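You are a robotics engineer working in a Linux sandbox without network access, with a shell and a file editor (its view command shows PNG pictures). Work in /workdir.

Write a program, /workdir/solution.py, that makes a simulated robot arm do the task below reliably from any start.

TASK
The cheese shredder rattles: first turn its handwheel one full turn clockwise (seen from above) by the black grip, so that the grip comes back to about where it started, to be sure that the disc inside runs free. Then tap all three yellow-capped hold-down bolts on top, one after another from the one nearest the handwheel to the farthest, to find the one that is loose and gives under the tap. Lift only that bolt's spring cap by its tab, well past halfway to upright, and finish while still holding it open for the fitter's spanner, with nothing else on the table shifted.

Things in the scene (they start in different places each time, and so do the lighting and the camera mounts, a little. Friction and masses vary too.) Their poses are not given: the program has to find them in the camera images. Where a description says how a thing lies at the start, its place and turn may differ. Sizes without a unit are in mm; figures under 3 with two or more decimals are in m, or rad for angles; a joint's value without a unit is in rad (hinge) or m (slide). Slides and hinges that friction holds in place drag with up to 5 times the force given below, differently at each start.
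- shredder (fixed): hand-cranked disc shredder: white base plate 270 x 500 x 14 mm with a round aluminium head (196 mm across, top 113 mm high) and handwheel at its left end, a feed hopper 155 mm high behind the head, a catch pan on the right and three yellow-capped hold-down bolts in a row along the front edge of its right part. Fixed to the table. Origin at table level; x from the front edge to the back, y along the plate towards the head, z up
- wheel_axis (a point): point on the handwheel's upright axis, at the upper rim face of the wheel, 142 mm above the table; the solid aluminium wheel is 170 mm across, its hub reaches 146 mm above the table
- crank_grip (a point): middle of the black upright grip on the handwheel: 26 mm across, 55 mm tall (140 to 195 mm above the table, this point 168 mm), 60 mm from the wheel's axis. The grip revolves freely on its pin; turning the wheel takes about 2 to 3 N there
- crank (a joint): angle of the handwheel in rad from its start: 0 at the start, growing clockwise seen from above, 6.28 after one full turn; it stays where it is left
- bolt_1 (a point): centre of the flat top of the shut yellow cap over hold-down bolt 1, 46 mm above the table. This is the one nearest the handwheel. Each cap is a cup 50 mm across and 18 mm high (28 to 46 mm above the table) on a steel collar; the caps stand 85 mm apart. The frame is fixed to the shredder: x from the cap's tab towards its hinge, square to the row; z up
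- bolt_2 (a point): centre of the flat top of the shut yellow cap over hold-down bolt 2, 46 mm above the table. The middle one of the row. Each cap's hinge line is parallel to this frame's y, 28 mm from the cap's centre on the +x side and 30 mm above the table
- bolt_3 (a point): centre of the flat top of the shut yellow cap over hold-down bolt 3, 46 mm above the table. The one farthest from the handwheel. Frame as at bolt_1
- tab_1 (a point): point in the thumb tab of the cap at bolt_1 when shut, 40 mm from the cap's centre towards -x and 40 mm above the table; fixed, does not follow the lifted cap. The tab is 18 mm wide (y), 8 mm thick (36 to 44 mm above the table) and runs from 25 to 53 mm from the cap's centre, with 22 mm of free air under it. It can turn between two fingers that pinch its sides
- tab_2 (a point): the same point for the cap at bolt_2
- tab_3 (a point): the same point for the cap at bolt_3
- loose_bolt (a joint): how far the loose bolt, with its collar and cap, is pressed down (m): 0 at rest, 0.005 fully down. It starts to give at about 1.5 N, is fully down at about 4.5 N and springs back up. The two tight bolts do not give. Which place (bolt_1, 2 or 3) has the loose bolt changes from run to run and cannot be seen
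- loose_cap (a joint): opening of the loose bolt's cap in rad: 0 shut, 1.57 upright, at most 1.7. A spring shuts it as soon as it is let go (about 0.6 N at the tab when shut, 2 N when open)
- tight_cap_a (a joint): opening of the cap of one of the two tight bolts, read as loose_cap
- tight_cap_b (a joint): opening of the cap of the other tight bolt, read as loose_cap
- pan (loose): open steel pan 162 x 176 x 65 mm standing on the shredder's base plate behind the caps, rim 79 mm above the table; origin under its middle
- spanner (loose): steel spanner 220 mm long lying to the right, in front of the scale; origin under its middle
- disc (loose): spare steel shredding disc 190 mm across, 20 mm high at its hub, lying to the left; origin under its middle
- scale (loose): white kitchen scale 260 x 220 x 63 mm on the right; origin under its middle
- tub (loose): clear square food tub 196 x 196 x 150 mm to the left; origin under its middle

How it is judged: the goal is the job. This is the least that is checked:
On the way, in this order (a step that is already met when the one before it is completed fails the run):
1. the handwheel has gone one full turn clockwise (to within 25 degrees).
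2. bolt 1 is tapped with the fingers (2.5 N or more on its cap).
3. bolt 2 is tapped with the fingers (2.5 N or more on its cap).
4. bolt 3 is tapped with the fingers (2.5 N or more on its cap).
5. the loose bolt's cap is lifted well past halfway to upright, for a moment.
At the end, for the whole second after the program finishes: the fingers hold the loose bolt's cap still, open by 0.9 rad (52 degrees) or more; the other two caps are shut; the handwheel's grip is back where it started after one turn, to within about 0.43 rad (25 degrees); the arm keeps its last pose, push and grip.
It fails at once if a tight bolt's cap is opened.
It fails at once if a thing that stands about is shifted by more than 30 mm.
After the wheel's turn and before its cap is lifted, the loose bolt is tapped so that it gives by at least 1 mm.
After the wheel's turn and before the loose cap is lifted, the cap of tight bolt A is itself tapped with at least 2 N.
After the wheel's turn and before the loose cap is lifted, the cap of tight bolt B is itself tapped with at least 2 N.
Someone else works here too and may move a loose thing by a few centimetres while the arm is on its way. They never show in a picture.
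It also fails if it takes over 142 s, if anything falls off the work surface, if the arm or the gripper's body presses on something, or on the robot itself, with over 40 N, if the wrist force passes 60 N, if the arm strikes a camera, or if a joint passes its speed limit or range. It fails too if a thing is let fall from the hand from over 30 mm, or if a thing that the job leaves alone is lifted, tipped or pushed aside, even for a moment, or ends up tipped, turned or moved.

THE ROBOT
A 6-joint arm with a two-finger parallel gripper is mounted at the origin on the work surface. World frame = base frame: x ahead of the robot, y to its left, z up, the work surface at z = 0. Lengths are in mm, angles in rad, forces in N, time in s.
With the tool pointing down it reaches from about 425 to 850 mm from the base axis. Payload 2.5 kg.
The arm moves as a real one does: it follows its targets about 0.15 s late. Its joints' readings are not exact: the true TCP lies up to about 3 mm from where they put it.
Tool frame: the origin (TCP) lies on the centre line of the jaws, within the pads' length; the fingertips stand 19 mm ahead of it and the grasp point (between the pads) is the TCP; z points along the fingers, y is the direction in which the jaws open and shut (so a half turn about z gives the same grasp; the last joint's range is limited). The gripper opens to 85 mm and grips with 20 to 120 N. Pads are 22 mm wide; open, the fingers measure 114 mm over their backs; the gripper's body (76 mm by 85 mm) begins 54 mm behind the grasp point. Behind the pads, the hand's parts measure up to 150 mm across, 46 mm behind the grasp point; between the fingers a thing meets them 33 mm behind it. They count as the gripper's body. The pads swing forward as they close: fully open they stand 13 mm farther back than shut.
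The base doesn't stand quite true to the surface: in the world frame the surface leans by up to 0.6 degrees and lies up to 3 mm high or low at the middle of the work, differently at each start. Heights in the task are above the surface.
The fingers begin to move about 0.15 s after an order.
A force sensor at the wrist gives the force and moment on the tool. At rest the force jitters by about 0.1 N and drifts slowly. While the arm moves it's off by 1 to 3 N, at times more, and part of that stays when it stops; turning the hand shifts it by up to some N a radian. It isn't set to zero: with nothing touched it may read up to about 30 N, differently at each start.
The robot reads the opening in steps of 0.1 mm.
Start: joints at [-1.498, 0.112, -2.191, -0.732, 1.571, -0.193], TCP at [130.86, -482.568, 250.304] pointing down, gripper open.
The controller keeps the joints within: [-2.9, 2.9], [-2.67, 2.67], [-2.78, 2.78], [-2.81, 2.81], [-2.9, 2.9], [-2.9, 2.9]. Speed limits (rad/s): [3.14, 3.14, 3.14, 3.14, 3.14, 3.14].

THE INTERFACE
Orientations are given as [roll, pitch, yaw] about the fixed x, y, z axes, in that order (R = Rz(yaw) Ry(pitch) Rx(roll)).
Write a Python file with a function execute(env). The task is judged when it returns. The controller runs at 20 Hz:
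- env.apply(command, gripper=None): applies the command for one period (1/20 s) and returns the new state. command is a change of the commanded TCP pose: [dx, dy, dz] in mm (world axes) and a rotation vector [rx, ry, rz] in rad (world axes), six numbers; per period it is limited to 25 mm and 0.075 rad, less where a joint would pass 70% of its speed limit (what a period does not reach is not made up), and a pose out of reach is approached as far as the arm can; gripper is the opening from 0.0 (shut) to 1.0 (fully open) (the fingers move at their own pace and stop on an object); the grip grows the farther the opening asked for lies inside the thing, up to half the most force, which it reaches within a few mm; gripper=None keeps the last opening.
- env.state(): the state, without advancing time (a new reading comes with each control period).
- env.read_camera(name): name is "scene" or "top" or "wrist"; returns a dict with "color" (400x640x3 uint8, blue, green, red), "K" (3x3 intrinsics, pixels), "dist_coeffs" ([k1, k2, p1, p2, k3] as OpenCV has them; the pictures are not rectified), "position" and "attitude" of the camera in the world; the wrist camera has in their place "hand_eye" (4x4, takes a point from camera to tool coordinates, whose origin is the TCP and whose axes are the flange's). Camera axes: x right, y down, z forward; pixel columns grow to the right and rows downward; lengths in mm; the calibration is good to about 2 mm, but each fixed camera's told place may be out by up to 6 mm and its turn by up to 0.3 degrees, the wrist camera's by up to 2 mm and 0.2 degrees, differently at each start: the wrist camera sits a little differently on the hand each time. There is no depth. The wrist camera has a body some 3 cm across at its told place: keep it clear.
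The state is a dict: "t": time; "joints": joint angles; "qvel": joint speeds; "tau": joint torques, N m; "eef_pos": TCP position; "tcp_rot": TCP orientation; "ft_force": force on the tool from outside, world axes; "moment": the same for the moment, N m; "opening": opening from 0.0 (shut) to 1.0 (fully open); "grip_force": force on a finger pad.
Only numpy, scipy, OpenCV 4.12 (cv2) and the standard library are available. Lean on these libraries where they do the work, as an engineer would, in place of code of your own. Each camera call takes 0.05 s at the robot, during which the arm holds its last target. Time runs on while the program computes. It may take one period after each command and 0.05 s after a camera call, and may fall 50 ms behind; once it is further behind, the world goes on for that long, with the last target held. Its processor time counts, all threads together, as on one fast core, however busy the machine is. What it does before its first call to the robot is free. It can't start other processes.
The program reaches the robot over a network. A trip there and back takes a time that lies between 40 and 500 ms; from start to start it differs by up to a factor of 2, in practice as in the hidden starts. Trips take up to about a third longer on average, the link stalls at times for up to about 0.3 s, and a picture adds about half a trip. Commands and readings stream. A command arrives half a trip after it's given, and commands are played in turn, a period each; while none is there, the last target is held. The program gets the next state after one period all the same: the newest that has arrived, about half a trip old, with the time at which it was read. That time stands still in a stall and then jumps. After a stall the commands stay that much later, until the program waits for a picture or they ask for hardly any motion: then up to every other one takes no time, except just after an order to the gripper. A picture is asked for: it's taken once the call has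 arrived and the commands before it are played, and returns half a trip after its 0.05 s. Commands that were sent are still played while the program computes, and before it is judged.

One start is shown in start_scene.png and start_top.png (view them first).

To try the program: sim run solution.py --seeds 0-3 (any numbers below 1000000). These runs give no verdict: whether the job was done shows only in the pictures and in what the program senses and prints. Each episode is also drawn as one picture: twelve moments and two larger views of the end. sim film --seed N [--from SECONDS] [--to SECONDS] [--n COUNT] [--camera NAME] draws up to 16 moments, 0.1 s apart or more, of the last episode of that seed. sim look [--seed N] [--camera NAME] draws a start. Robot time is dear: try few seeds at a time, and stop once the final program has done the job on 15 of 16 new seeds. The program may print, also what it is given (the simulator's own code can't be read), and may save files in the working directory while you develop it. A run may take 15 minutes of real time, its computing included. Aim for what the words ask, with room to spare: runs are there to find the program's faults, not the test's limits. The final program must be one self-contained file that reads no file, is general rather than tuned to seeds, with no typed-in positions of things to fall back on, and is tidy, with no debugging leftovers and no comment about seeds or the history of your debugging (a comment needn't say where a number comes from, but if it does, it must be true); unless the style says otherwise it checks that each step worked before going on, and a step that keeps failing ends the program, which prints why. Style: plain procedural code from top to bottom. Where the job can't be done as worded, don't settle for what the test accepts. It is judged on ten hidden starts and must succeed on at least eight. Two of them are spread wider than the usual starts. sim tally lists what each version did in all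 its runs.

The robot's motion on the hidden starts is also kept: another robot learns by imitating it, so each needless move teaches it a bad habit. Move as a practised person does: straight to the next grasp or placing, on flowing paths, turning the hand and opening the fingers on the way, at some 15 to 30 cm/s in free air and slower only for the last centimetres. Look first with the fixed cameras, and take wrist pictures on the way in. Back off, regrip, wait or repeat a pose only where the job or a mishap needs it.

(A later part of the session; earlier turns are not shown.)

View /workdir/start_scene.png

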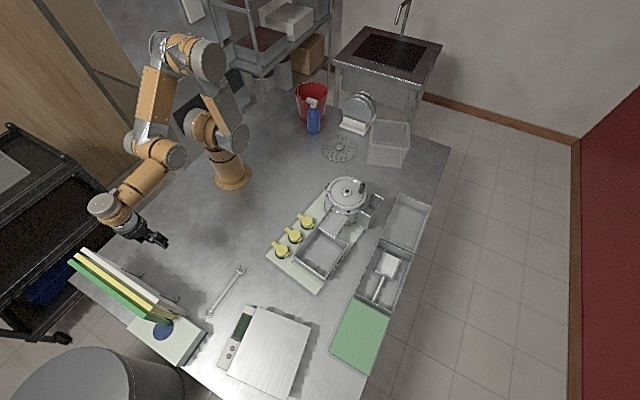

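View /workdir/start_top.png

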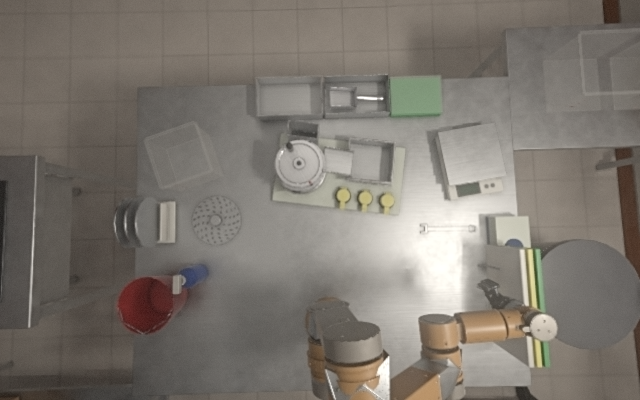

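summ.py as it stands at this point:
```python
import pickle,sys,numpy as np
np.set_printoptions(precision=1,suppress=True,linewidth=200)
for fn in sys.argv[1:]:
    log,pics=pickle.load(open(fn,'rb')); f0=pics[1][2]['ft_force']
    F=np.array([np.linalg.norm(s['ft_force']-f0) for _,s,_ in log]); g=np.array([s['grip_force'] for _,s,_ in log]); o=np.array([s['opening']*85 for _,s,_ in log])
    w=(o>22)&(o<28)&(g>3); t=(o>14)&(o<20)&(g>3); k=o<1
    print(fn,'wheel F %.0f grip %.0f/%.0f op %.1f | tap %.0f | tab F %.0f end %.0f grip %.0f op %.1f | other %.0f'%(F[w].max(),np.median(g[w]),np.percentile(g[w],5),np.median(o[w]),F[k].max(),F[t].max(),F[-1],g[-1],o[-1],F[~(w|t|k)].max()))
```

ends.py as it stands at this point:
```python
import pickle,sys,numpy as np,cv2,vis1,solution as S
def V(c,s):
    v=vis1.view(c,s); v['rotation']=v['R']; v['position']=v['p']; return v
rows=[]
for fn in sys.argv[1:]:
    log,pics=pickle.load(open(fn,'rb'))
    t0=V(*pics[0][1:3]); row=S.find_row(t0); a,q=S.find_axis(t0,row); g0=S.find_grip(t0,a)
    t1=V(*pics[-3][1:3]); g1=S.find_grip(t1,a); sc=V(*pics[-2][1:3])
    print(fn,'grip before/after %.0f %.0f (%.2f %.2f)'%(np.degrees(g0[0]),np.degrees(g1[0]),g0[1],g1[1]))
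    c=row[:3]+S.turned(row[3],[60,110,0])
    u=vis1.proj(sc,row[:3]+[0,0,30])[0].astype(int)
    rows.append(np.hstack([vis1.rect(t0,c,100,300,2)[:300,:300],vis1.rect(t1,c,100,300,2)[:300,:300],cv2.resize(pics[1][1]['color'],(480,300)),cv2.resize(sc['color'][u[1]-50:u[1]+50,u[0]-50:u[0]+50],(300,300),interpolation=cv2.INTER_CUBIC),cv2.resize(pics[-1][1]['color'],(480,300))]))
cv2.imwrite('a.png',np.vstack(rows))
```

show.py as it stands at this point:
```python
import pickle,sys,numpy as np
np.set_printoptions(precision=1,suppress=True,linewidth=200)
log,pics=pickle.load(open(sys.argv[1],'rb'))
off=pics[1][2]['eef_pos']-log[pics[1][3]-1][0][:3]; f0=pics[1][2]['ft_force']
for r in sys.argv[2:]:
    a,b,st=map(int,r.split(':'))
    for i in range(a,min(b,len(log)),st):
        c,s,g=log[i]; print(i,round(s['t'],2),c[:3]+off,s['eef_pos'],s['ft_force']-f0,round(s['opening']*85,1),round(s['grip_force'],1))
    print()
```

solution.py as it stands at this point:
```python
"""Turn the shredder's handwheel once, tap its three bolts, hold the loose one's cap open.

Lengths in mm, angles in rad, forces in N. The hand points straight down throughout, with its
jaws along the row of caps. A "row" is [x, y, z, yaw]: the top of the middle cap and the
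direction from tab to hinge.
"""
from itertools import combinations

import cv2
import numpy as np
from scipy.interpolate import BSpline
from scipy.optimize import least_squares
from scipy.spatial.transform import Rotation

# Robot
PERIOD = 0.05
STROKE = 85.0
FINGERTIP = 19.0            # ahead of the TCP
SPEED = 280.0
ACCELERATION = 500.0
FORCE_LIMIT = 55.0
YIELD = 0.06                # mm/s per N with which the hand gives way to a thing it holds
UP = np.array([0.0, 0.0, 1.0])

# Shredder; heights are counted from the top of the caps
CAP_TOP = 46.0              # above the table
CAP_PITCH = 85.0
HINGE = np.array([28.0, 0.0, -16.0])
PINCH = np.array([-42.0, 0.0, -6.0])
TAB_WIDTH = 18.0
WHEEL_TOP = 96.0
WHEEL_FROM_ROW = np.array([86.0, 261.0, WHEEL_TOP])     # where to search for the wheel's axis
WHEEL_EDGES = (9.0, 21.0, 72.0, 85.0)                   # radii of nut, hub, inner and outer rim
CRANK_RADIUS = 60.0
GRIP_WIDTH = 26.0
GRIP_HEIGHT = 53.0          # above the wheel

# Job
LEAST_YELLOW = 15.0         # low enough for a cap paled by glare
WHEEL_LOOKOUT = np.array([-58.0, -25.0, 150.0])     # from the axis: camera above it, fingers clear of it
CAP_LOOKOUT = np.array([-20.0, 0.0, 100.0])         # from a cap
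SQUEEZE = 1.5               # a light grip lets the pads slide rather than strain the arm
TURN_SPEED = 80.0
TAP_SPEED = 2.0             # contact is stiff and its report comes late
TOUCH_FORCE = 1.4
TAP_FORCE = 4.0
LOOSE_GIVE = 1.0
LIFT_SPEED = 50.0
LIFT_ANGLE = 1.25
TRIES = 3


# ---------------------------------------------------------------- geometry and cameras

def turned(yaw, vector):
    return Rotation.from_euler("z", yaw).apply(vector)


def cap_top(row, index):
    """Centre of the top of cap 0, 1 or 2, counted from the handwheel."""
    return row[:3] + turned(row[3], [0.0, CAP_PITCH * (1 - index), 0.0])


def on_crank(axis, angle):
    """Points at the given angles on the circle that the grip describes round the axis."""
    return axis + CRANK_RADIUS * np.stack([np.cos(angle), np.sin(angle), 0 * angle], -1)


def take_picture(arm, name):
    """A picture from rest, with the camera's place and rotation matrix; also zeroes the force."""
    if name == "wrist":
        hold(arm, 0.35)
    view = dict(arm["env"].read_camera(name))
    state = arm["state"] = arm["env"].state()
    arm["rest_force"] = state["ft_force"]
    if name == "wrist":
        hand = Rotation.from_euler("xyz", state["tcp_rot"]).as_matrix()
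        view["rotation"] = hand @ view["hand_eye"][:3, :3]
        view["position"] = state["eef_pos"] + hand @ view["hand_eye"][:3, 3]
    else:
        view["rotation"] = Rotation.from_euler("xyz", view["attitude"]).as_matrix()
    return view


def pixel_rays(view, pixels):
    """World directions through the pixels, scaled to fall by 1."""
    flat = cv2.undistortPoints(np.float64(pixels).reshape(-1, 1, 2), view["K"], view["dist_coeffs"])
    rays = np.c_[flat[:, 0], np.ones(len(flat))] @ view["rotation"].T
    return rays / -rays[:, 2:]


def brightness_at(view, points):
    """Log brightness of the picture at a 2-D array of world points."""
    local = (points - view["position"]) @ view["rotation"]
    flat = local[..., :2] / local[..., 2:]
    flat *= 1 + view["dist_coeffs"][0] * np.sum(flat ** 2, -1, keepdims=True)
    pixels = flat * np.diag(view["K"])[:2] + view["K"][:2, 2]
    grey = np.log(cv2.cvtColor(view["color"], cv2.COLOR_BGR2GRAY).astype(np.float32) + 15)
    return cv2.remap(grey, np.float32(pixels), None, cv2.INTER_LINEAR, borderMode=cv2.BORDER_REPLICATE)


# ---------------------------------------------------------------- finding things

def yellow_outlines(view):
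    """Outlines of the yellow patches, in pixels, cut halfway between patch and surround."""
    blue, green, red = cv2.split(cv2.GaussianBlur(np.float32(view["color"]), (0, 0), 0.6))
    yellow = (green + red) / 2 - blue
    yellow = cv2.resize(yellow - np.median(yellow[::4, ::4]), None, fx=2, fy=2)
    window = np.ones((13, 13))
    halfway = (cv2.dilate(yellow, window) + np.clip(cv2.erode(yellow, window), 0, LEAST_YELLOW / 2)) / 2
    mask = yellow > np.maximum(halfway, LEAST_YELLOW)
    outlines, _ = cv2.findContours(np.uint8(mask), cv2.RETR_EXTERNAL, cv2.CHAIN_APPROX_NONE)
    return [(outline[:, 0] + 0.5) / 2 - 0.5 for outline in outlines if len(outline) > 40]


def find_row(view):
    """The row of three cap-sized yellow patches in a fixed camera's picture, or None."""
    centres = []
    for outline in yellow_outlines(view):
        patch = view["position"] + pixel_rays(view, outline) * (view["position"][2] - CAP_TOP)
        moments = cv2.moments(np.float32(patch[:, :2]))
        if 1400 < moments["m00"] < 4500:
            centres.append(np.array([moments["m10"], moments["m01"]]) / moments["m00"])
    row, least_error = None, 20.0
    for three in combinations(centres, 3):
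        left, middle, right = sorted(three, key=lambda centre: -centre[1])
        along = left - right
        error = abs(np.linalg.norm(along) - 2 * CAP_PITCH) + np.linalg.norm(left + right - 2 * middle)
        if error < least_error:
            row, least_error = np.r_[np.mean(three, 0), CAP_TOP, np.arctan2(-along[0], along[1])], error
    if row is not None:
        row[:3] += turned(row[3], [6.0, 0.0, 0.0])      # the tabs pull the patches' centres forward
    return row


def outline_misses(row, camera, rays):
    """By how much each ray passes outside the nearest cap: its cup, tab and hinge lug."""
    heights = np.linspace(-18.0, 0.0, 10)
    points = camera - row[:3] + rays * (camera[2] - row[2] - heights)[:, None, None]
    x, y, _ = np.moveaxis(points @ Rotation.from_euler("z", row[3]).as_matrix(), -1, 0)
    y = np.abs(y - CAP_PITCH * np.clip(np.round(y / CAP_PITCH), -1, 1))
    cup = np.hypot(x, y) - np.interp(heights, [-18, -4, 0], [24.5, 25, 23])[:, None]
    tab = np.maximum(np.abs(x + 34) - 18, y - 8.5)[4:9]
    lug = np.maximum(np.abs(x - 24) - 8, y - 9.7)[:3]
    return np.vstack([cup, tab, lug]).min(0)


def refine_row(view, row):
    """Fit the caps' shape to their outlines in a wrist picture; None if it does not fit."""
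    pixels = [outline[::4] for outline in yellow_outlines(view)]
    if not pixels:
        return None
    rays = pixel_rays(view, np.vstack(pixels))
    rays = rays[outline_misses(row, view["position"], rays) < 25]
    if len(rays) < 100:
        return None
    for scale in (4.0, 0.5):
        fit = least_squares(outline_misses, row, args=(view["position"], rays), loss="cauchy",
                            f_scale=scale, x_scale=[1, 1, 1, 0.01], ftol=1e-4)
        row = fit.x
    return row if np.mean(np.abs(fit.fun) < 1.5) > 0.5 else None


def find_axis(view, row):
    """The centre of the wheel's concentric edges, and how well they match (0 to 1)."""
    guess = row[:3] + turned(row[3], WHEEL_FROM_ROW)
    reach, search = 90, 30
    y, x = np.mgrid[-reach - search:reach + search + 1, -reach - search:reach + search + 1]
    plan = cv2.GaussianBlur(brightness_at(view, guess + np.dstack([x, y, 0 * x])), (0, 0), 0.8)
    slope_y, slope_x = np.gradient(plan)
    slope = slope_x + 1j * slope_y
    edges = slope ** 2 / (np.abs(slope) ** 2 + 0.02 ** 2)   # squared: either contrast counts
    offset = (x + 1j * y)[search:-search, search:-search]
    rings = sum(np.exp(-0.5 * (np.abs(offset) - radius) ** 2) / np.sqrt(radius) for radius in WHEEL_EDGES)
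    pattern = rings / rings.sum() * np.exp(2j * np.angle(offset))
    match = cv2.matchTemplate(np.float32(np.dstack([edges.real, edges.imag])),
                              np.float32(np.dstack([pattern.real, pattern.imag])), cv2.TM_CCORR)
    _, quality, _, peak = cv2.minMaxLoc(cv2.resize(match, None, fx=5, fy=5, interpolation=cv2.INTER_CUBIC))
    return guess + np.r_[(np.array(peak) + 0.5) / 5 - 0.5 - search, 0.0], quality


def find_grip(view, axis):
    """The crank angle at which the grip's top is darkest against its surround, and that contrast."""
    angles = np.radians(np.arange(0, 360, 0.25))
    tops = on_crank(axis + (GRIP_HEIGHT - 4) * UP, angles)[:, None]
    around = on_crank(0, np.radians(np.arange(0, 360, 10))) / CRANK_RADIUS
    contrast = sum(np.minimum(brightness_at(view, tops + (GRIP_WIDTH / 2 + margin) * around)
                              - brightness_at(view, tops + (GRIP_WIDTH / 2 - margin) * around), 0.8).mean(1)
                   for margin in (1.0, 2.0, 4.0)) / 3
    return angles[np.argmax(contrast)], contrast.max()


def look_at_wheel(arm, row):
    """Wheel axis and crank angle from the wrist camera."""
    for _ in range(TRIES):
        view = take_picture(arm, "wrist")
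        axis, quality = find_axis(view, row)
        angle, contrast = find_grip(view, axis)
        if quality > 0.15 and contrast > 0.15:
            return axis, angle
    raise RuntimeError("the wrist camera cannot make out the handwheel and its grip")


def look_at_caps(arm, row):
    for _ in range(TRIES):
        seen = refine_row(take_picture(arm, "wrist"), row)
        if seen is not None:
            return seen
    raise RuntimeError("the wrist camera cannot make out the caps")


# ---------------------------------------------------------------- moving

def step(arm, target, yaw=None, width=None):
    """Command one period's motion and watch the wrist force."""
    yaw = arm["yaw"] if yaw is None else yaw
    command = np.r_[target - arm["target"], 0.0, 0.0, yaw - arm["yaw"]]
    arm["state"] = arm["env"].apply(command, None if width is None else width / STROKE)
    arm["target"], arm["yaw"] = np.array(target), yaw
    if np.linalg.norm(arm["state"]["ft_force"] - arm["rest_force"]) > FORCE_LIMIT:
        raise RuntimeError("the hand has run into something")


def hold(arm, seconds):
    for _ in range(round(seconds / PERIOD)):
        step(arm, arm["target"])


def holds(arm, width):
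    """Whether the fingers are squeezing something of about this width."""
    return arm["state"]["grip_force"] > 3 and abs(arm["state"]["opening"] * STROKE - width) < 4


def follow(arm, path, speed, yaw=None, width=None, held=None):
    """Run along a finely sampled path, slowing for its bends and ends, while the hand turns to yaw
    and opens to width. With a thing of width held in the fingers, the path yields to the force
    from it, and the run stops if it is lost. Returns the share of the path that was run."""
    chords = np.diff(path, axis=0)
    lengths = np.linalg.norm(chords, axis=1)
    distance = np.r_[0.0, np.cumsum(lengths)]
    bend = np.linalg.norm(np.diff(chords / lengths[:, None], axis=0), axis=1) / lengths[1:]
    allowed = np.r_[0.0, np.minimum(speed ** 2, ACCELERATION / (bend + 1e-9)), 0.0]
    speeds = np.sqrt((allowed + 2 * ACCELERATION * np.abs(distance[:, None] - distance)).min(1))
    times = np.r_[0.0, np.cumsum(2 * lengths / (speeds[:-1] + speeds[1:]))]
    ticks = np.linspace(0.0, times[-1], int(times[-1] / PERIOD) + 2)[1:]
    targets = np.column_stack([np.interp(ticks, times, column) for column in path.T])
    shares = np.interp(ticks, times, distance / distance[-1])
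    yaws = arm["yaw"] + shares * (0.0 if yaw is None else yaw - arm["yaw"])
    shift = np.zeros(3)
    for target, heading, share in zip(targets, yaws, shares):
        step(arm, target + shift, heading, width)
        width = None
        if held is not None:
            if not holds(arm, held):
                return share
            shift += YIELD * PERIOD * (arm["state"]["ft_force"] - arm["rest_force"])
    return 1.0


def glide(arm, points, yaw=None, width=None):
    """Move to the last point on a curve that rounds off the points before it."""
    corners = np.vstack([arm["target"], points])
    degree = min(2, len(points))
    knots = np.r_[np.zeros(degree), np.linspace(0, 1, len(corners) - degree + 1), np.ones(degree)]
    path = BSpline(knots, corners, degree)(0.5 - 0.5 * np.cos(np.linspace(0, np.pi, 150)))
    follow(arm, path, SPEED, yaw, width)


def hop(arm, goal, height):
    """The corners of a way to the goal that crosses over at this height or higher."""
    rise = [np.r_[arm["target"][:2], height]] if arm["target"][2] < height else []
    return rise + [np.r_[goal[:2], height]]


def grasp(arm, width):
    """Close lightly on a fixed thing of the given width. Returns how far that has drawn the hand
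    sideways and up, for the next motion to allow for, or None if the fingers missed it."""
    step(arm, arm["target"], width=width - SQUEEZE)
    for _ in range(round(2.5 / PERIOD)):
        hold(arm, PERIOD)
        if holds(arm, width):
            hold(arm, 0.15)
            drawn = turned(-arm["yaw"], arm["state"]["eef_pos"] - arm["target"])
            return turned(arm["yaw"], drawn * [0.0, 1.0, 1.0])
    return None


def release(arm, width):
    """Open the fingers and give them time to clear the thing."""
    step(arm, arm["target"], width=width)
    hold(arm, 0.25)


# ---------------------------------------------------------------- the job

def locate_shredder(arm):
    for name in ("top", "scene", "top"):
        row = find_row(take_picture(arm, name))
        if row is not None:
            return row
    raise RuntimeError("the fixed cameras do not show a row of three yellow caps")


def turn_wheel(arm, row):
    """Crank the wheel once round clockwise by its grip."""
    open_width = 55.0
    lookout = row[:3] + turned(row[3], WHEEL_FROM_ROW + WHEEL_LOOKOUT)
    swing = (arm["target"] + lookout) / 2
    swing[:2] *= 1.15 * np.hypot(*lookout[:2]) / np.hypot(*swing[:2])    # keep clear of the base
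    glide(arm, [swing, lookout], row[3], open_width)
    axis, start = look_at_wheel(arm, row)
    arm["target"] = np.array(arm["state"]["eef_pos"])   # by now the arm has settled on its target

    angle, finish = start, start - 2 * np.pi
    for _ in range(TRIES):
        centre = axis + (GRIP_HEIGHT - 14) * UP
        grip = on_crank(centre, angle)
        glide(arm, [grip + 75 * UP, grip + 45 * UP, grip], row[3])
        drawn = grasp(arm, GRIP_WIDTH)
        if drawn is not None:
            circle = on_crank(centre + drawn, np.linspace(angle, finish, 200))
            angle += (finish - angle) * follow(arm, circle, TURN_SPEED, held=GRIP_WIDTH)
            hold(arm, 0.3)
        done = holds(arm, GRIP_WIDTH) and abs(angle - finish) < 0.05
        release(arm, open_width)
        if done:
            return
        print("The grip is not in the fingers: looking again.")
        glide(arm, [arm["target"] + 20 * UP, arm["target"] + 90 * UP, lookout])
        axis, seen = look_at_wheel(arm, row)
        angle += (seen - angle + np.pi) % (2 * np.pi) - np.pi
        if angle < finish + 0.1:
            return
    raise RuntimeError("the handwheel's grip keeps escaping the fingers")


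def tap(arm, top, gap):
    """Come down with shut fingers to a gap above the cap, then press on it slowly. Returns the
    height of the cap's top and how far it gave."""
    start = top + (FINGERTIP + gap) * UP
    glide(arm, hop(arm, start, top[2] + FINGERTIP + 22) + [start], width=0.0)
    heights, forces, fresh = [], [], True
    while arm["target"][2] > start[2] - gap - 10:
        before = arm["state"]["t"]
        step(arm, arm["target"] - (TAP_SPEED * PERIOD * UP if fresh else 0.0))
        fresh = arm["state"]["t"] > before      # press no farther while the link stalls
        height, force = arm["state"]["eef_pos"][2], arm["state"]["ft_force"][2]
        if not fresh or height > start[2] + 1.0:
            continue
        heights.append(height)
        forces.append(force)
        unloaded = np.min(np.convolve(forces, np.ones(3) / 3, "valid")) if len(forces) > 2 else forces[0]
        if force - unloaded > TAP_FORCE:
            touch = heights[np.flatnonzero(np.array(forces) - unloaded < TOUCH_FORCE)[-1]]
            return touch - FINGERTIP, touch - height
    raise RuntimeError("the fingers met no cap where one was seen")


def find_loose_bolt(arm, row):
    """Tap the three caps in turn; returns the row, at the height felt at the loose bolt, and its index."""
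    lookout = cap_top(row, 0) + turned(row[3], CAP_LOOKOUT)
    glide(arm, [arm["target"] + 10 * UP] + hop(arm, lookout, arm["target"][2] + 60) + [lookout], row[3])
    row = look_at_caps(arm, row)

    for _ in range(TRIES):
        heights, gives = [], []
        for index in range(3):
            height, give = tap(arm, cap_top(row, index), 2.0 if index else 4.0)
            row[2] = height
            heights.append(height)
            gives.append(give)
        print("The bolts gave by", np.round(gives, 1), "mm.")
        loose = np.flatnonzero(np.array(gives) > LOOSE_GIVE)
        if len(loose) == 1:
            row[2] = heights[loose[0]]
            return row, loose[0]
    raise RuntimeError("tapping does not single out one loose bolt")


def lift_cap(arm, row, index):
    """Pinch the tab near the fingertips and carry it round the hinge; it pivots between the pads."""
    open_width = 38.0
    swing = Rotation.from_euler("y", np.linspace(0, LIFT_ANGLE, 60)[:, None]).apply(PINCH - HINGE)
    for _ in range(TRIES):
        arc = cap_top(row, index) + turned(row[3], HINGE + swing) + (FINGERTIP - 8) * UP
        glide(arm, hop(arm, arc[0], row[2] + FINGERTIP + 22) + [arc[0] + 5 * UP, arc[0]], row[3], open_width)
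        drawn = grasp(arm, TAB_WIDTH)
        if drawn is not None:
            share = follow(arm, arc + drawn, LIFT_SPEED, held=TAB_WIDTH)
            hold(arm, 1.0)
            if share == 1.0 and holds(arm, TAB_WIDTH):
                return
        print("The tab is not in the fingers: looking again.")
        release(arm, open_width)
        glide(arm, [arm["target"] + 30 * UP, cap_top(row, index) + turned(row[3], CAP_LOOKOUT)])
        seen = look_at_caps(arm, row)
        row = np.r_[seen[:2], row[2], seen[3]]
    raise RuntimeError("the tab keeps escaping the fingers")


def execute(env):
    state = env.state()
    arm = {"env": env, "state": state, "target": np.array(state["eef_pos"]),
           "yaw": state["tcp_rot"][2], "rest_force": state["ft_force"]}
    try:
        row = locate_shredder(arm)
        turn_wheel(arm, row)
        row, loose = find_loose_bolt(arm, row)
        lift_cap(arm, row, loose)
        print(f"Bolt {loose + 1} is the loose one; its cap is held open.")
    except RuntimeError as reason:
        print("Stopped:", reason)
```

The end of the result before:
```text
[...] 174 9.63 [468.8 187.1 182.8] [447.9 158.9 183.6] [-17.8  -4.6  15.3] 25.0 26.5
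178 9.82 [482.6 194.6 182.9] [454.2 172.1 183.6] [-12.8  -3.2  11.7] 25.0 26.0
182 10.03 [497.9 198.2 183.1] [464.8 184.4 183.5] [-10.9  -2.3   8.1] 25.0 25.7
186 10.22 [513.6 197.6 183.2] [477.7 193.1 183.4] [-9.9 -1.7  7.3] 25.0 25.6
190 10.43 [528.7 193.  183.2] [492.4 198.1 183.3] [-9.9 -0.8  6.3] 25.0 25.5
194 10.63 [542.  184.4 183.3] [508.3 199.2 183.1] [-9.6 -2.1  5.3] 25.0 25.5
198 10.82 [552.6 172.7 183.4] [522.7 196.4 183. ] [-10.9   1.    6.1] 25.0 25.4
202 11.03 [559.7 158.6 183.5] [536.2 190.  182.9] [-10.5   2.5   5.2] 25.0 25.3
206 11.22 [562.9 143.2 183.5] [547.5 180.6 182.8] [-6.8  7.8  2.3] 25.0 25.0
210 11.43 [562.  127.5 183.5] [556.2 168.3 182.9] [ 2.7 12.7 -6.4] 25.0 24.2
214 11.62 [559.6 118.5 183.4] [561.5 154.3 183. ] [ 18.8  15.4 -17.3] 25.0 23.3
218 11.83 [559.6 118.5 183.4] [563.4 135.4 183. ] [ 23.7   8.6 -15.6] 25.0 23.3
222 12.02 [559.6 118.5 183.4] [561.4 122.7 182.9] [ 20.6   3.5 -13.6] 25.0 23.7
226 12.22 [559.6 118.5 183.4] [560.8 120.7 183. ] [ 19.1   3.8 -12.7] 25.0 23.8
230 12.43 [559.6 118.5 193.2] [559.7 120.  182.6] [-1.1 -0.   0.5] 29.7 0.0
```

```bash
cd /workdir; python3 - <<'E'
s=open('/workdir/solution.py').read()
def rep(a,b):
    global s
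    assert s.count(a)==1,a
    s=s.replace(a,b)
a=s.index('def follow'); b=s.index('def hop')
s=s[:a]+'''def schedule(path, speed):
    """One target per period along a finely sampled path, slowing for its bends and ends, and the
    share of the path that lies behind each target."""
    chords = np.diff(path, axis=0)
    lengths = np.linalg.norm(chords, axis=1)
    distance = np.r_[0.0, np.cumsum(lengths)]
    bend = np.linalg.norm(np.diff(chords / lengths[:, None], axis=0), axis=1) / lengths[1:]
    allowed = np.r_[0.0, np.minimum(speed ** 2, ACCELERATION / (bend + 1e-9)), 0.0]
    speeds = np.sqrt((allowed + 2 * ACCELERATION * np.abs(distance[:, None] - distance)).min(1))
    times = np.r_[0.0, np.cumsum(2 * lengths / (speeds[:-1] + speeds[1:]))]
    ticks = np.linspace(0.0, times[-1], int(times[-1] / PERIOD) + 2)[1:]
    targets = np.column_stack([np.interp(ticks, times, column) for column in path.T])
    return zip(targets, np.interp(ticks, times, distance / distance[-1]))


def glide(arm, points, yaw=None, width=None):
    """Move to the last point on a curve that rounds off the points before it, turning the hand and
    setting the fingers on the way."""
    corners = np.vstack([arm["target"], points])
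    degree = min(2, len(points))
    knots = np.r_[np.zeros(degree), np.linspace(0, 1, len(corners) - degree + 1), np.ones(degree)]
    path = BSpline(knots, corners, degree)(0.5 - 0.5 * np.cos(np.linspace(0, np.pi, 150)))
    yaws = [arm["yaw"], arm["yaw"] if yaw is None else yaw]
    for target, share in schedule(path, SPEED):
        step(arm, target, np.interp(share, [0, 1], yaws), width)
        width = None


def carry(arm, path, speed, width):
    """Take a pivoted thing of the given width along its path, yielding slowly to its force. Stops
    if the fingers lose it. Returns the share of the path that was run.

    The arm is soft about its base axis, so drag makes it lag that way, which would wedge the crank
    where it is nearest and farthest. The target leads by that lag."""
    directions = np.gradient(path, axis=0)
    directions /= np.linalg.norm(directions, axis=1, keepdims=True)
    shift, drag = np.zeros(3), TYPICAL_DRAG
    for target, share in schedule(path, speed):
        sideways = np.cross(UP, target) / np.hypot(*target[:2])
        heading = directions[round(share * (len(path) - 1))]
        step(arm, target + shift + sideways * np.dot(heading, sideways) * drag / SIDE_STIFFNESS)
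        if not holds(arm, width):
            return share
        position, force = arm["state"]["eef_pos"], arm["state"]["ft_force"] - arm["rest_force"]
        shift += YIELD * PERIOD * force
        if np.linalg.norm(position - path[0]) > 5:
            against = -np.dot(force, directions[np.argmin(np.linalg.norm(path - position, axis=1))])
            drag += 0.15 * (against - drag)
    return 1.0


'''+s[b:]
rep("follow(arm, circle, TURN_SPEED, held=GRIP_WIDTH)","carry(arm, circle, TURN_SPEED, GRIP_WIDTH)")
rep("follow(arm, arc + drawn, LIFT_SPEED, held=TAB_WIDTH)","carry(arm, arc + drawn, LIFT_SPEED, TAB_WIDTH)")
rep("UP = np","SIDE_STIFFNESS = 2.7        # N/mm at the hand, about the base axis\nUP = np")
rep("TURN_SPEED = 80.0\n","TURN_SPEED = 80.0\nTYPICAL_DRAG = 8.0          # first guess, until the drag is measured\n")
open('/workdir/solution.py','w').write(s)
E
cat solution.py wrap.txt > dev.py;  sim run dev.py --seeds 5001,5003,1,133 > out.txt; grep -E 'seed.*ran|peaks|gave|Bolt|Stop|again|Error' out.txt; F=$(grep -o 'd/r_.*pkl' out.txt); python3 summ.py $F; python3 ends.py $F; python3 show.py $(echo $F|cut -d' ' -f2) 116:245:4
```

```text
seed 5001: ran (33.68 s)
  peaks (forces smoothed over 0.04 s; joint_speed as a share of its limit): {'wrist_N': 28.04, 'joint_speed': 0.28}
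    The bolts gave by [0.1 3.6 0.2] mm.
    Bolt 2 is the loose one; its cap is held open.
seed 5003: ran (34.63 s)
  peaks (forces smoothed over 0.04 s; joint_speed as a share of its limit): {'wrist_N': 28.7, 'joint_speed': 0.22}
    The bolts gave by [3.7 0.1 0.2] mm.
    Bolt 1 is the loose one; its cap is held open.
seed 1: ran (34.2 s)
  peaks (forces smoothed over 0.04 s; joint_speed as a share of its limit): {'wrist_N': 23.92, 'joint_speed': 0.3}
    The bolts gave by [3.7 0.1 0.1] mm.
    Bolt 1 is the loose one; its cap is held open.
seed 133: ran (34.71 s)
  peaks (forces smoothed over 0.04 s; joint_speed as a share of its limit): {'wrist_N': 23.18, 'joint_speed': 0.27}
    The bolts gave by [0.1 0.1 3.7] mm.
    Bolt 3 is the loose one; its cap is held open.
d/r_28725.pkl wheel F 28 grip 26/26 op 25.1 | tap 20 | tab F 10 end 8 grip 29 op 17.1 | other 4
d/r_28726.pkl wheel F 30 grip 25/24 op 25.0 | tap 19 | tab F 10 end 7 grip 28 op 17.1 | other 4
d/r_28729.pkl wheel F 25 grip 25/24 op 25.0 | tap 18 | tab F 11 end 7 grip 28 op 17.1 | other 7
d/r_28728.pkl wheel F 24 grip 28/27 op 25.1 | tap 23 | tab F 12 end 7 grip 29 op 17.1 | other 4
d/r_28725.pkl grip before/after 295 294 (0.35 0.36)
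d/r_28726.pkl grip before/after 60 60 (0.24 0.26)
d/r_28729.pkl grip before/after 337 339 (0.24 0.23)
d/r_28728.pkl grip before/after 161 162 (0.18 0.21)
116 6.76 [637.2 160.7 181. ] [637.8 160.8 182.1] [ 0.1 -0.1 -0. ] 41.8 0.0
120 6.96 [637.2 160.7 181. ] [638.1 159.2 182.3] [ 0.9 -7.7  1.8] 25.0 24.2
124 7.14 [642.3 153.2 182.3] [638.2 159.1 182.3] [-1.  -5.8  3.2] 25.0 24.3
128 7.38 [652.8 141.  182.4] [638.1 159.1 182.3] [-0.5 -6.1  2.9] 25.0 24.3
132 7.58 [659.8 126.5 182.4] [638.9 158.4 182.3] [-11.9   1.5   6.7] 25.0 24.6
136 7.75 [662.8 110.8 182.5] [646.5 151.9 182.3] [-8.9  4.8  4.8] 25.0 24.5
140 7.95 [661.5  95.1 182.5] [655.4 140.5 182.3] [-1.4 11.1  1. ] 25.0 24.3
144 8.17 [656.3  80.4 182.5] [661.5 125.6 182.5] [ 15.9  14.6 -10.1] 25.0 23.7
148 8.34 [647.5  67.8 182.3] [663.9 110.  182.5] [ 23.3  10.6 -12.1] 25.0 23.8
152 8.58 [635.6  58.4 182.2] [660.2  87.7 182.5] [21.3  1.9 -9.2] 25.0 23.9
156 8.77 [621.4  52.5 182.1] [653.1  74.3 182.5] [17.7  0.  -6.9] 25.0 24.1
160 8.98 [605.9  50.8 182. ] [641.4  61.9 182.5] [14.1 -2.3 -5.5] 25.0 24.3
164 9.17 [590.2  53.1 182. ] [629.   54.4 182.6] [12.8 -4.7 -5.1] 25.0 24.4
168 9.36 [575.3  59.4 181.9] [614.6  50.  182.6] [11.5 -6.4 -4.7] 25.0 24.6
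172 9.56 [562.4  69.3 181.9] [598.8  49.5 182.7] [ 8.1 -8.8 -3.9] 25.0 24.7
176 9.78 [552.3  81.9 181.8] [582.3  53.6 182.7] [ 7.3 -9.7 -2.7] 25.0 24.8
180 9.96 [545.8  96.6 181.8] [569.6  60.7 182.7] [  4.2 -10.8  -1.1] 25.0 25.1
184 10.18 [543.3 112.  181.8] [557.2  72.8 182.7] [  0.3 -11.8   1.5] 25.0 25.4
188 10.38 [545.  127.4 181.8] [549.2  87.  182.7] [ -2.8 -12.6   4.3] 25.0 25.7
192 10.57 [550.8 141.4 181.9] [545.1 102.8 182.7] [ -1.8 -10.2   4.7] 25.0 25.7
196 10.78 [560.5 153.2 181.9] [545.1 117.9 182.8] [  4.7 -10.3  -4.6] 25.0 24.8
200 10.97 [573.2 162.1 181.8] [549.2 132.6 182.7] [ -0.2 -10.4  -1. ] 25.0 25.1
204 11.18 [588.1 167.2 181.8] [557.1 146.  182.7] [-4.2 -8.5  2.2] 25.0 25.5
208 11.36 [604.  168.4 181.9] [567.4 156.4 182.6] [-7.  -6.   5.4] 25.0 25.6
212 11.56 [619.8 165.4 182. ] [581.1 164.4 182.5] [-8.8 -3.8  6.2] 25.0 25.6
216 11.76 [634.4 158.7 182. ] [596.3 168.6 182.5] [-9.3 -2.1  6.2] 25.0 25.6
220 11.97 [639.1 155.4 182.1] [613.2 168.6 182.4] [-9.5 -1.1  6.8] 25.0 25.7
224 12.18 [639.1 155.4 182.1] [628.7 164.1 182.3] [-10.1   1.5   6.4] 25.0 25.6
228 12.38 [639.1 155.4 182.1] [637.  159.6 182.3] [-8.9  2.4  6.7] 25.0 25.6
232 12.58 [639.1 155.4 182.7] [637.8 159.1 182.3] [-9.4  2.6  6.6] 25.0 25.6
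236 12.74 [639.1 155.4 197. ] [638.1 158.4 182.1] [ 0.5 -1.5  1.1] 28.5 0.0
240 12.97 [639.  155.3 218.6] [638.9 156.3 182.1] [ 0.2 -0.1 -0. ] 54.9 0.0
244 13.18 [632.2 143.2 230.7] [638.2 155.7 184.3] [-0.2  0.4 -1. ] 55.0 0.0
```

```bash
cd /workdir; python3 -m pyflakes solution.py 2>/dev/null; sim run solution.py --seeds 7000-7007 | tee f1.txt | grep -v -e drawn -e printed
```

```text
seed 7000: ran (33.47 s)
  peaks (forces smoothed over 0.04 s; joint_speed as a share of its limit): {'wrist_N': 23.56, 'joint_speed': 0.29}
    The bolts gave by [0.1 0.1 4. ] mm.
    Bolt 3 is the loose one; its cap is held open.
seed 7001: ran (31.37 s)
  peaks (forces smoothed over 0.04 s; joint_speed as a share of its limit): {'wrist_N': 18.05, 'joint_speed': 0.25}
    The bolts gave by [0.1 0.1 3.4] mm.
    Bolt 3 is the loose one; its cap is held open.
seed 7002: ran (33.55 s)
  peaks (forces smoothed over 0.04 s; joint_speed as a share of its limit): {'wrist_N': 23.86, 'joint_speed': 0.27}
    The bolts gave by [0.1 0.1 3.5] mm.
    Bolt 3 is the loose one; its cap is held open.
seed 7003: ran (33.47 s)
  peaks (forces smoothed over 0.04 s; joint_speed as a share of its limit): {'wrist_N': 28.71, 'joint_speed': 0.24}
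    The bolts gave by [3.9 0.1 0.1] mm.
    Bolt 1 is the loose one; its cap is held open.
seed 7004: ran (34.17 s)
  peaks (forces smoothed over 0.04 s; joint_speed as a share of its limit): {'wrist_N': 21.25, 'joint_speed': 0.28}
    The bolts gave by [3.8 0.1 0.1] mm.
    Bolt 1 is the loose one; its cap is held open.
seed 7005: ran (33.45 s)
  peaks (forces smoothed over 0.04 s; joint_speed as a share of its limit): {'wrist_N': 20.96, 'joint_speed': 0.25}
    The bolts gave by [0.1 0.1 3.7] mm.
    Bolt 3 is the loose one; its cap is held open.
seed 7006: ran (34.28 s)
  peaks (forces smoothed over 0.04 s; joint_speed as a share of its limit): {'wrist_N': 29.3, 'joint_speed': 0.29}
    The bolts gave by [0.1 0.2 3.9] mm.
    Bolt 3 is the loose one; its cap is held open.
seed 7007: ran (33.05 s)
  peaks (forces smoothed over 0.04 s; joint_speed as a share of its limit): {'wrist_N': 26.32, 'joint_speed': 0.27}
    The bolts gave by [0.1 4.1 0.2] mm.
    Bolt 2 is the loose one; its cap is held open.
8 run
```

```bash
cd /workdir; sim run solution.py --seeds 7008-7015 | tee f2.txt | grep -v -e drawn -e printed; sim tally
cat > mont.py <<'E'
import re,subprocess,cv2,numpy as np
R=[]
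for s,f in re.findall(r'seed (\d+) drawn, picture: (\S+)',open('f1.txt').read()+open('f2.txt').read()):
    st=cv2.imread(subprocess.run(['sim','look','--seed',s,'--camera','top'],capture_output=True,text=True).stdout.split()[-1])
    im=cv2.imread(f)[675:]; w=im[:,:600]; t=im[:,600:]
    st=cv2.resize(st,(720,450))[:,60:660]
    k=lambda x:cv2.resize(x[90:290,170:430],(325,250),interpolation=cv2.INTER_CUBIC)
    r=np.hstack([k(st),k(t),cv2.resize(w,(333,250))]); cv2.putText(r,s,(3,18),0,.6,(0,255,255),2); R.append(r)
cv2.imwrite('a.png',np.vstack([np.hstack(R[i:i+2]) for i in range(0,len(R),2)]))
E
python3 mont.py
```

View /workdir/a.png

```text
seed 7008: ran (34.58 s)
  peaks (forces smoothed over 0.04 s; joint_speed as a share of its limit): {'wrist_N': 33.49, 'joint_speed': 0.26}
    The bolts gave by [4.1 0.1 0.1] mm.
    Bolt 1 is the loose one; its cap is held open.
seed 7009: ran (34.08 s)
  peaks (forces smoothed over 0.04 s; joint_speed as a share of its limit): {'wrist_N': 36.06, 'joint_speed': 0.25}
    The bolts gave by [3.4 0.1 0.1] mm.
    Bolt 1 is the loose one; its cap is held open.
seed 7010: ran (31.56 s)
  peaks (forces smoothed over 0.04 s; joint_speed as a share of its limit): {'wrist_N': 19.32, 'joint_speed': 0.25}
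    The bolts gave by [0.1 0.1 4. ] mm.
    Bolt 3 is the loose one; its cap is held open.
seed 7011: ran (33.65 s)
  peaks (forces smoothed over 0.04 s; joint_speed as a share of its limit): {'wrist_N': 28.26, 'joint_speed': 0.27}
    The bolts gave by [0.1 3.6 0.1] mm.
    Bolt 2 is the loose one; its cap is held open.
seed 7012: ran (32.9 s)
  peaks (forces smoothed over 0.04 s; joint_speed as a share of its limit): {'wrist_N': 20.26, 'joint_speed': 0.27}
    The bolts gave by [2.9 0.1 0.2] mm.
    Bolt 1 is the loose one; its cap is held open.
seed 7013: ran (33.49 s)
  peaks (forces smoothed over 0.04 s; joint_speed as a share of its limit): {'wrist_N': 23.01, 'joint_speed': 0.27}
    The bolts gave by [0.1 3.7 0.1] mm.
    Bolt 2 is the loose one; its cap is held open.
seed 7014: ran (34.7 s)
  peaks (forces smoothed over 0.04 s; joint_speed as a share of its limit): {'wrist_N': 29.47, 'joint_speed': 0.29}
    The bolts gave by [4.  0.2 0.1] mm.
    Bolt 1 is the loose one; its cap is held open.
seed 7015: ran (34.05 s)
  peaks (forces smoothed over 0.04 s; joint_speed as a share of its limit): {'wrist_N': 24.09, 'joint_speed': 0.26}
    The bolts gave by [0.1 0.1 3.7] mm.
    Bolt 3 is the loose one; its cap is held open.
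8 run
version 1, probe0.py: 2 runs, on seeds 0-1; peak wrist force 0 N, highest fall 0 mm, largest shift of a thing to be left alone 0 mm
version 2, probe1.py: 2 runs, on seeds 0-1; peak wrist force 54 N, highest fall 0 mm, largest shift of a thing to be left alone 0 mm
version 3, dev.py: 2 runs, on seeds 0-1; peak wrist force 35 N, highest fall 0 mm, largest shift of a thing to be left alone 0 mm
version 4, dev.py: 3 runs, on seeds 2-4; peak wrist force 26 N, highest fall 0 mm, largest shift of a thing to be left alone 0 mm
version 5, dev.py: 6 runs, on seeds 105,108,118,129,133,136; peak wrist force 44 N, highest fall 0 mm, largest shift of a thing to be left alone 0 mm
version 6, dev.py: 4 runs, on seeds 1,108,129,136; peak wrist force 31 N, highest fall 0 mm, largest shift of a thing to be left alone 0 mm
version 7, devf.py: 1 runs, on seeds 5; peak wrist force 29 N, highest fall 0 mm, largest shift of a thing to be left alone 0 mm
version 8, solution.py: 8 runs, on seeds 5000-5007; peak wrist force 36 N, highest fall 0 mm, largest shift of a thing to be left alone 0 mm
version 9, dev.py: 2 runs, on seeds 5001,5005; peak wrist force 1 N, highest fall 0 mm, largest shift of a thing to be left alone 0 mm
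version 10, dev.py: 3 runs, on seeds 5001,5003,5005; peak wrist force 40 N, highest fall 0 mm, largest shift of a thing to be left alone 0 mm
version 11, dev.py: 4 runs, on seeds 1,133,5001,5003; peak wrist force 29 N, highest fall 0 mm, largest shift of a thing to be left alone 0 mm
version 12, solution.py as it stands: 16 runs, on seeds 7000-7015; peak wrist force 36 N, highest fall 0 mm, largest shift of a thing to be left alone 0 mm
```

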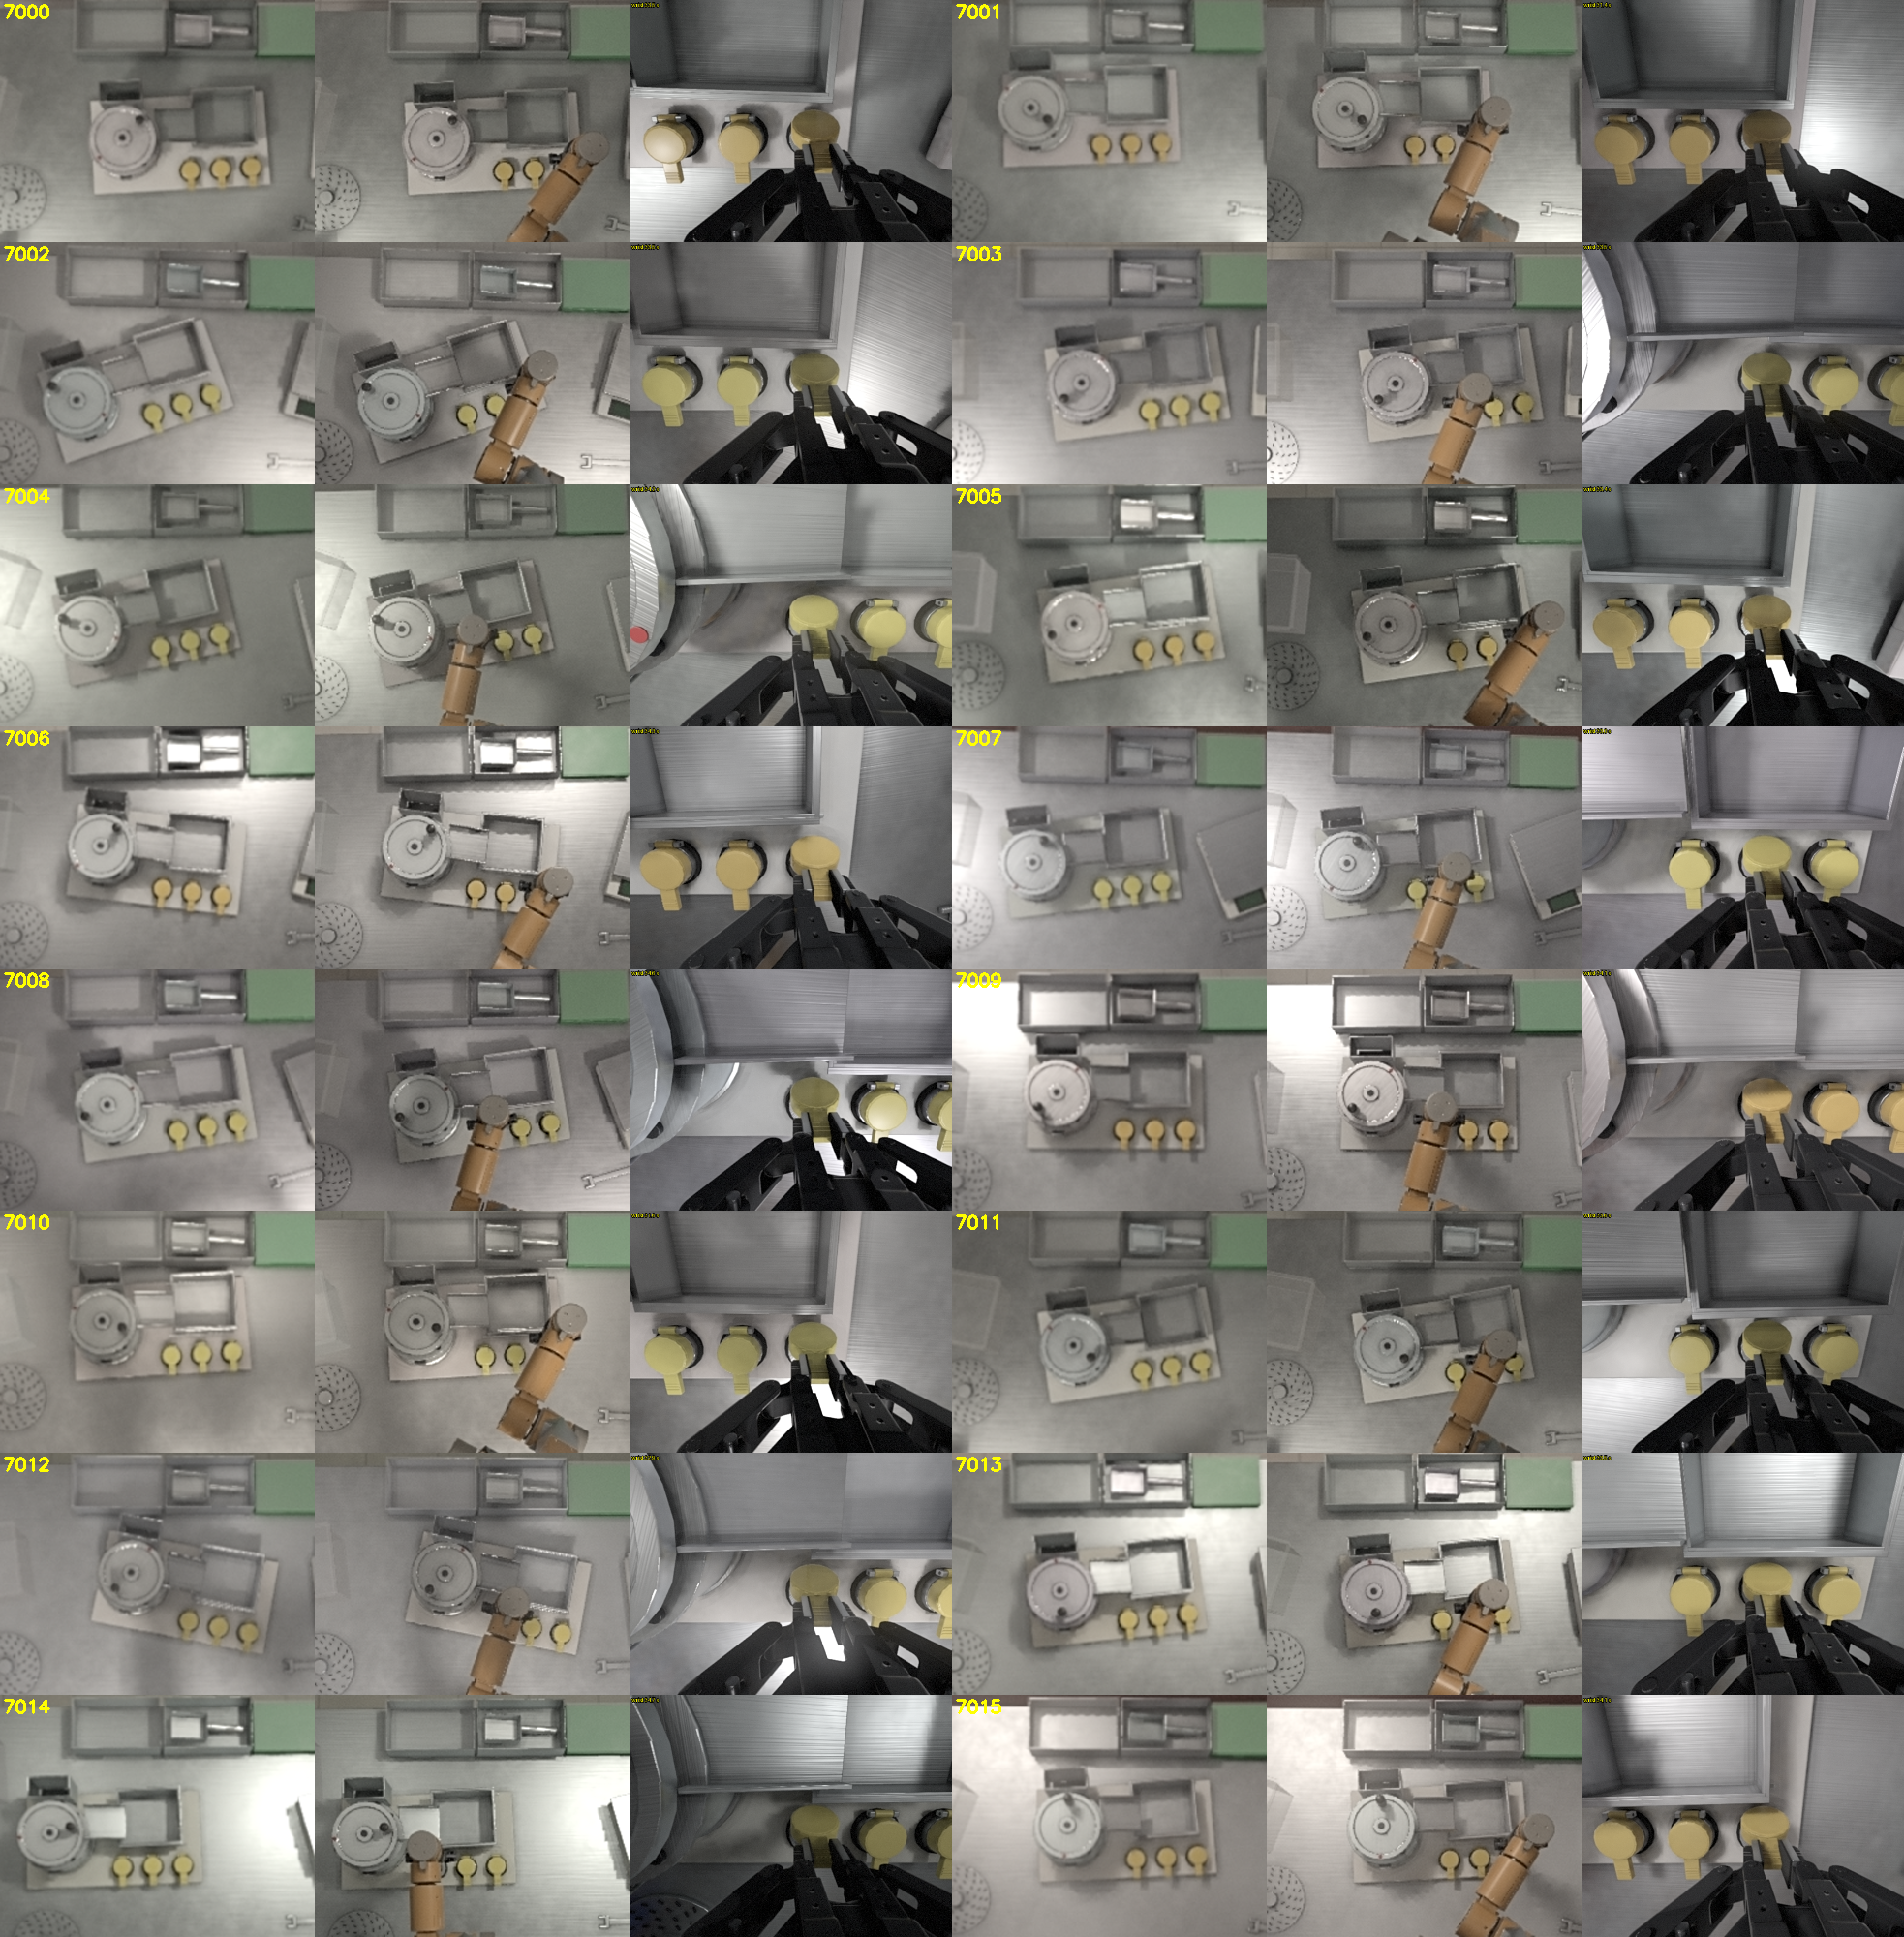

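```bash
cd /workdir; cat > t8.py <<'E'
import pickle,numpy as np,cv2,vis1,solution as S
from scipy.spatial.transform import Rotation as Rot
def V(c,s):
    v=vis1.view(c,s); v['rotation']=v['R']; v['position']=v['p']; return v
th=np.linspace(0,6.28,60)
pts=np.vstack([np.c_[r*np.cos(th),r*np.sin(th),0*th+z] for r,z in ((24.5,-18),(25,-4),(23,0))]); R=[]
for fn,k in (('d/r_28725.pkl',1),('d/r_28726.pkl',0),('d/r_28729.pkl',0),('d/r_28728.pkl',2)):
    log,pics=pickle.load(open(fn,'rb')); row=S.refine_row(V(*pics[2][1:3]),S.find_row(V(*pics[0][1:3]))); v=V(*pics[-1][1:3])
    top=S.cap_top(row,k); h=S.turned(-row[3],v['p']*0+pics[-1][2]['eef_pos']-[0,0,11]-top)-S.HINGE; p=S.PINCH-S.HINGE
    a=np.arctan2(h[2],-h[0])-np.arctan2(p[2],-p[0]); print('angle from hand pose %.2f'%a)
    im=cv2.resize(v['color'],None,fx=3,fy=3,interpolation=cv2.INTER_CUBIC)
    for ang,col in ((a,(0,255,0)),(0.9,(0,0,255))):
        for u in vis1.proj(v,top+S.turned(row[3],S.HINGE+Rot.from_euler('y',ang).apply(pts[120:]-S.HINGE))): cv2.circle(im,tuple(int(x) for x in (u+.5)*3),2,col,-1)
    R.append(im[450:950,800:1280])
cv2.imwrite('a.png',np.hstack(R))
E
python3 t8.py
```

View /workdir/a.png

```text
angle from hand pose 1.21
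angle from hand pose 1.23
angle from hand pose 1.21
angle from hand pose 1.21
```

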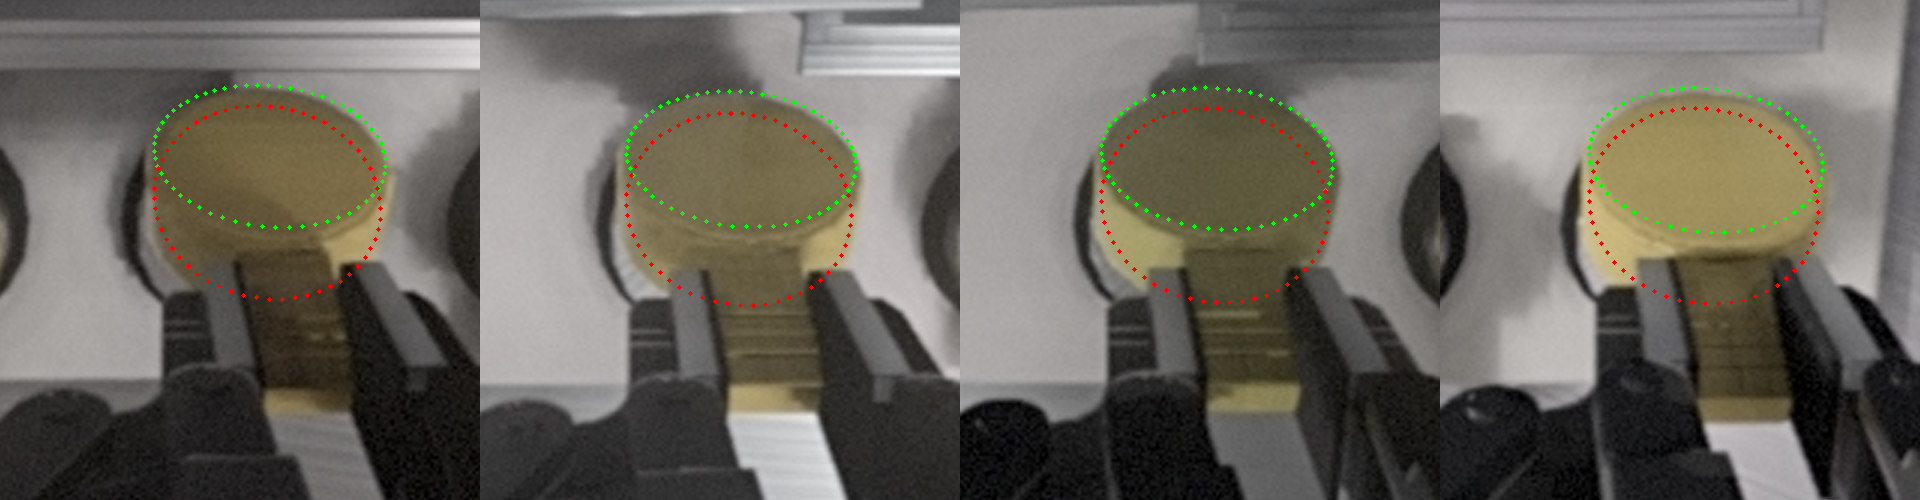

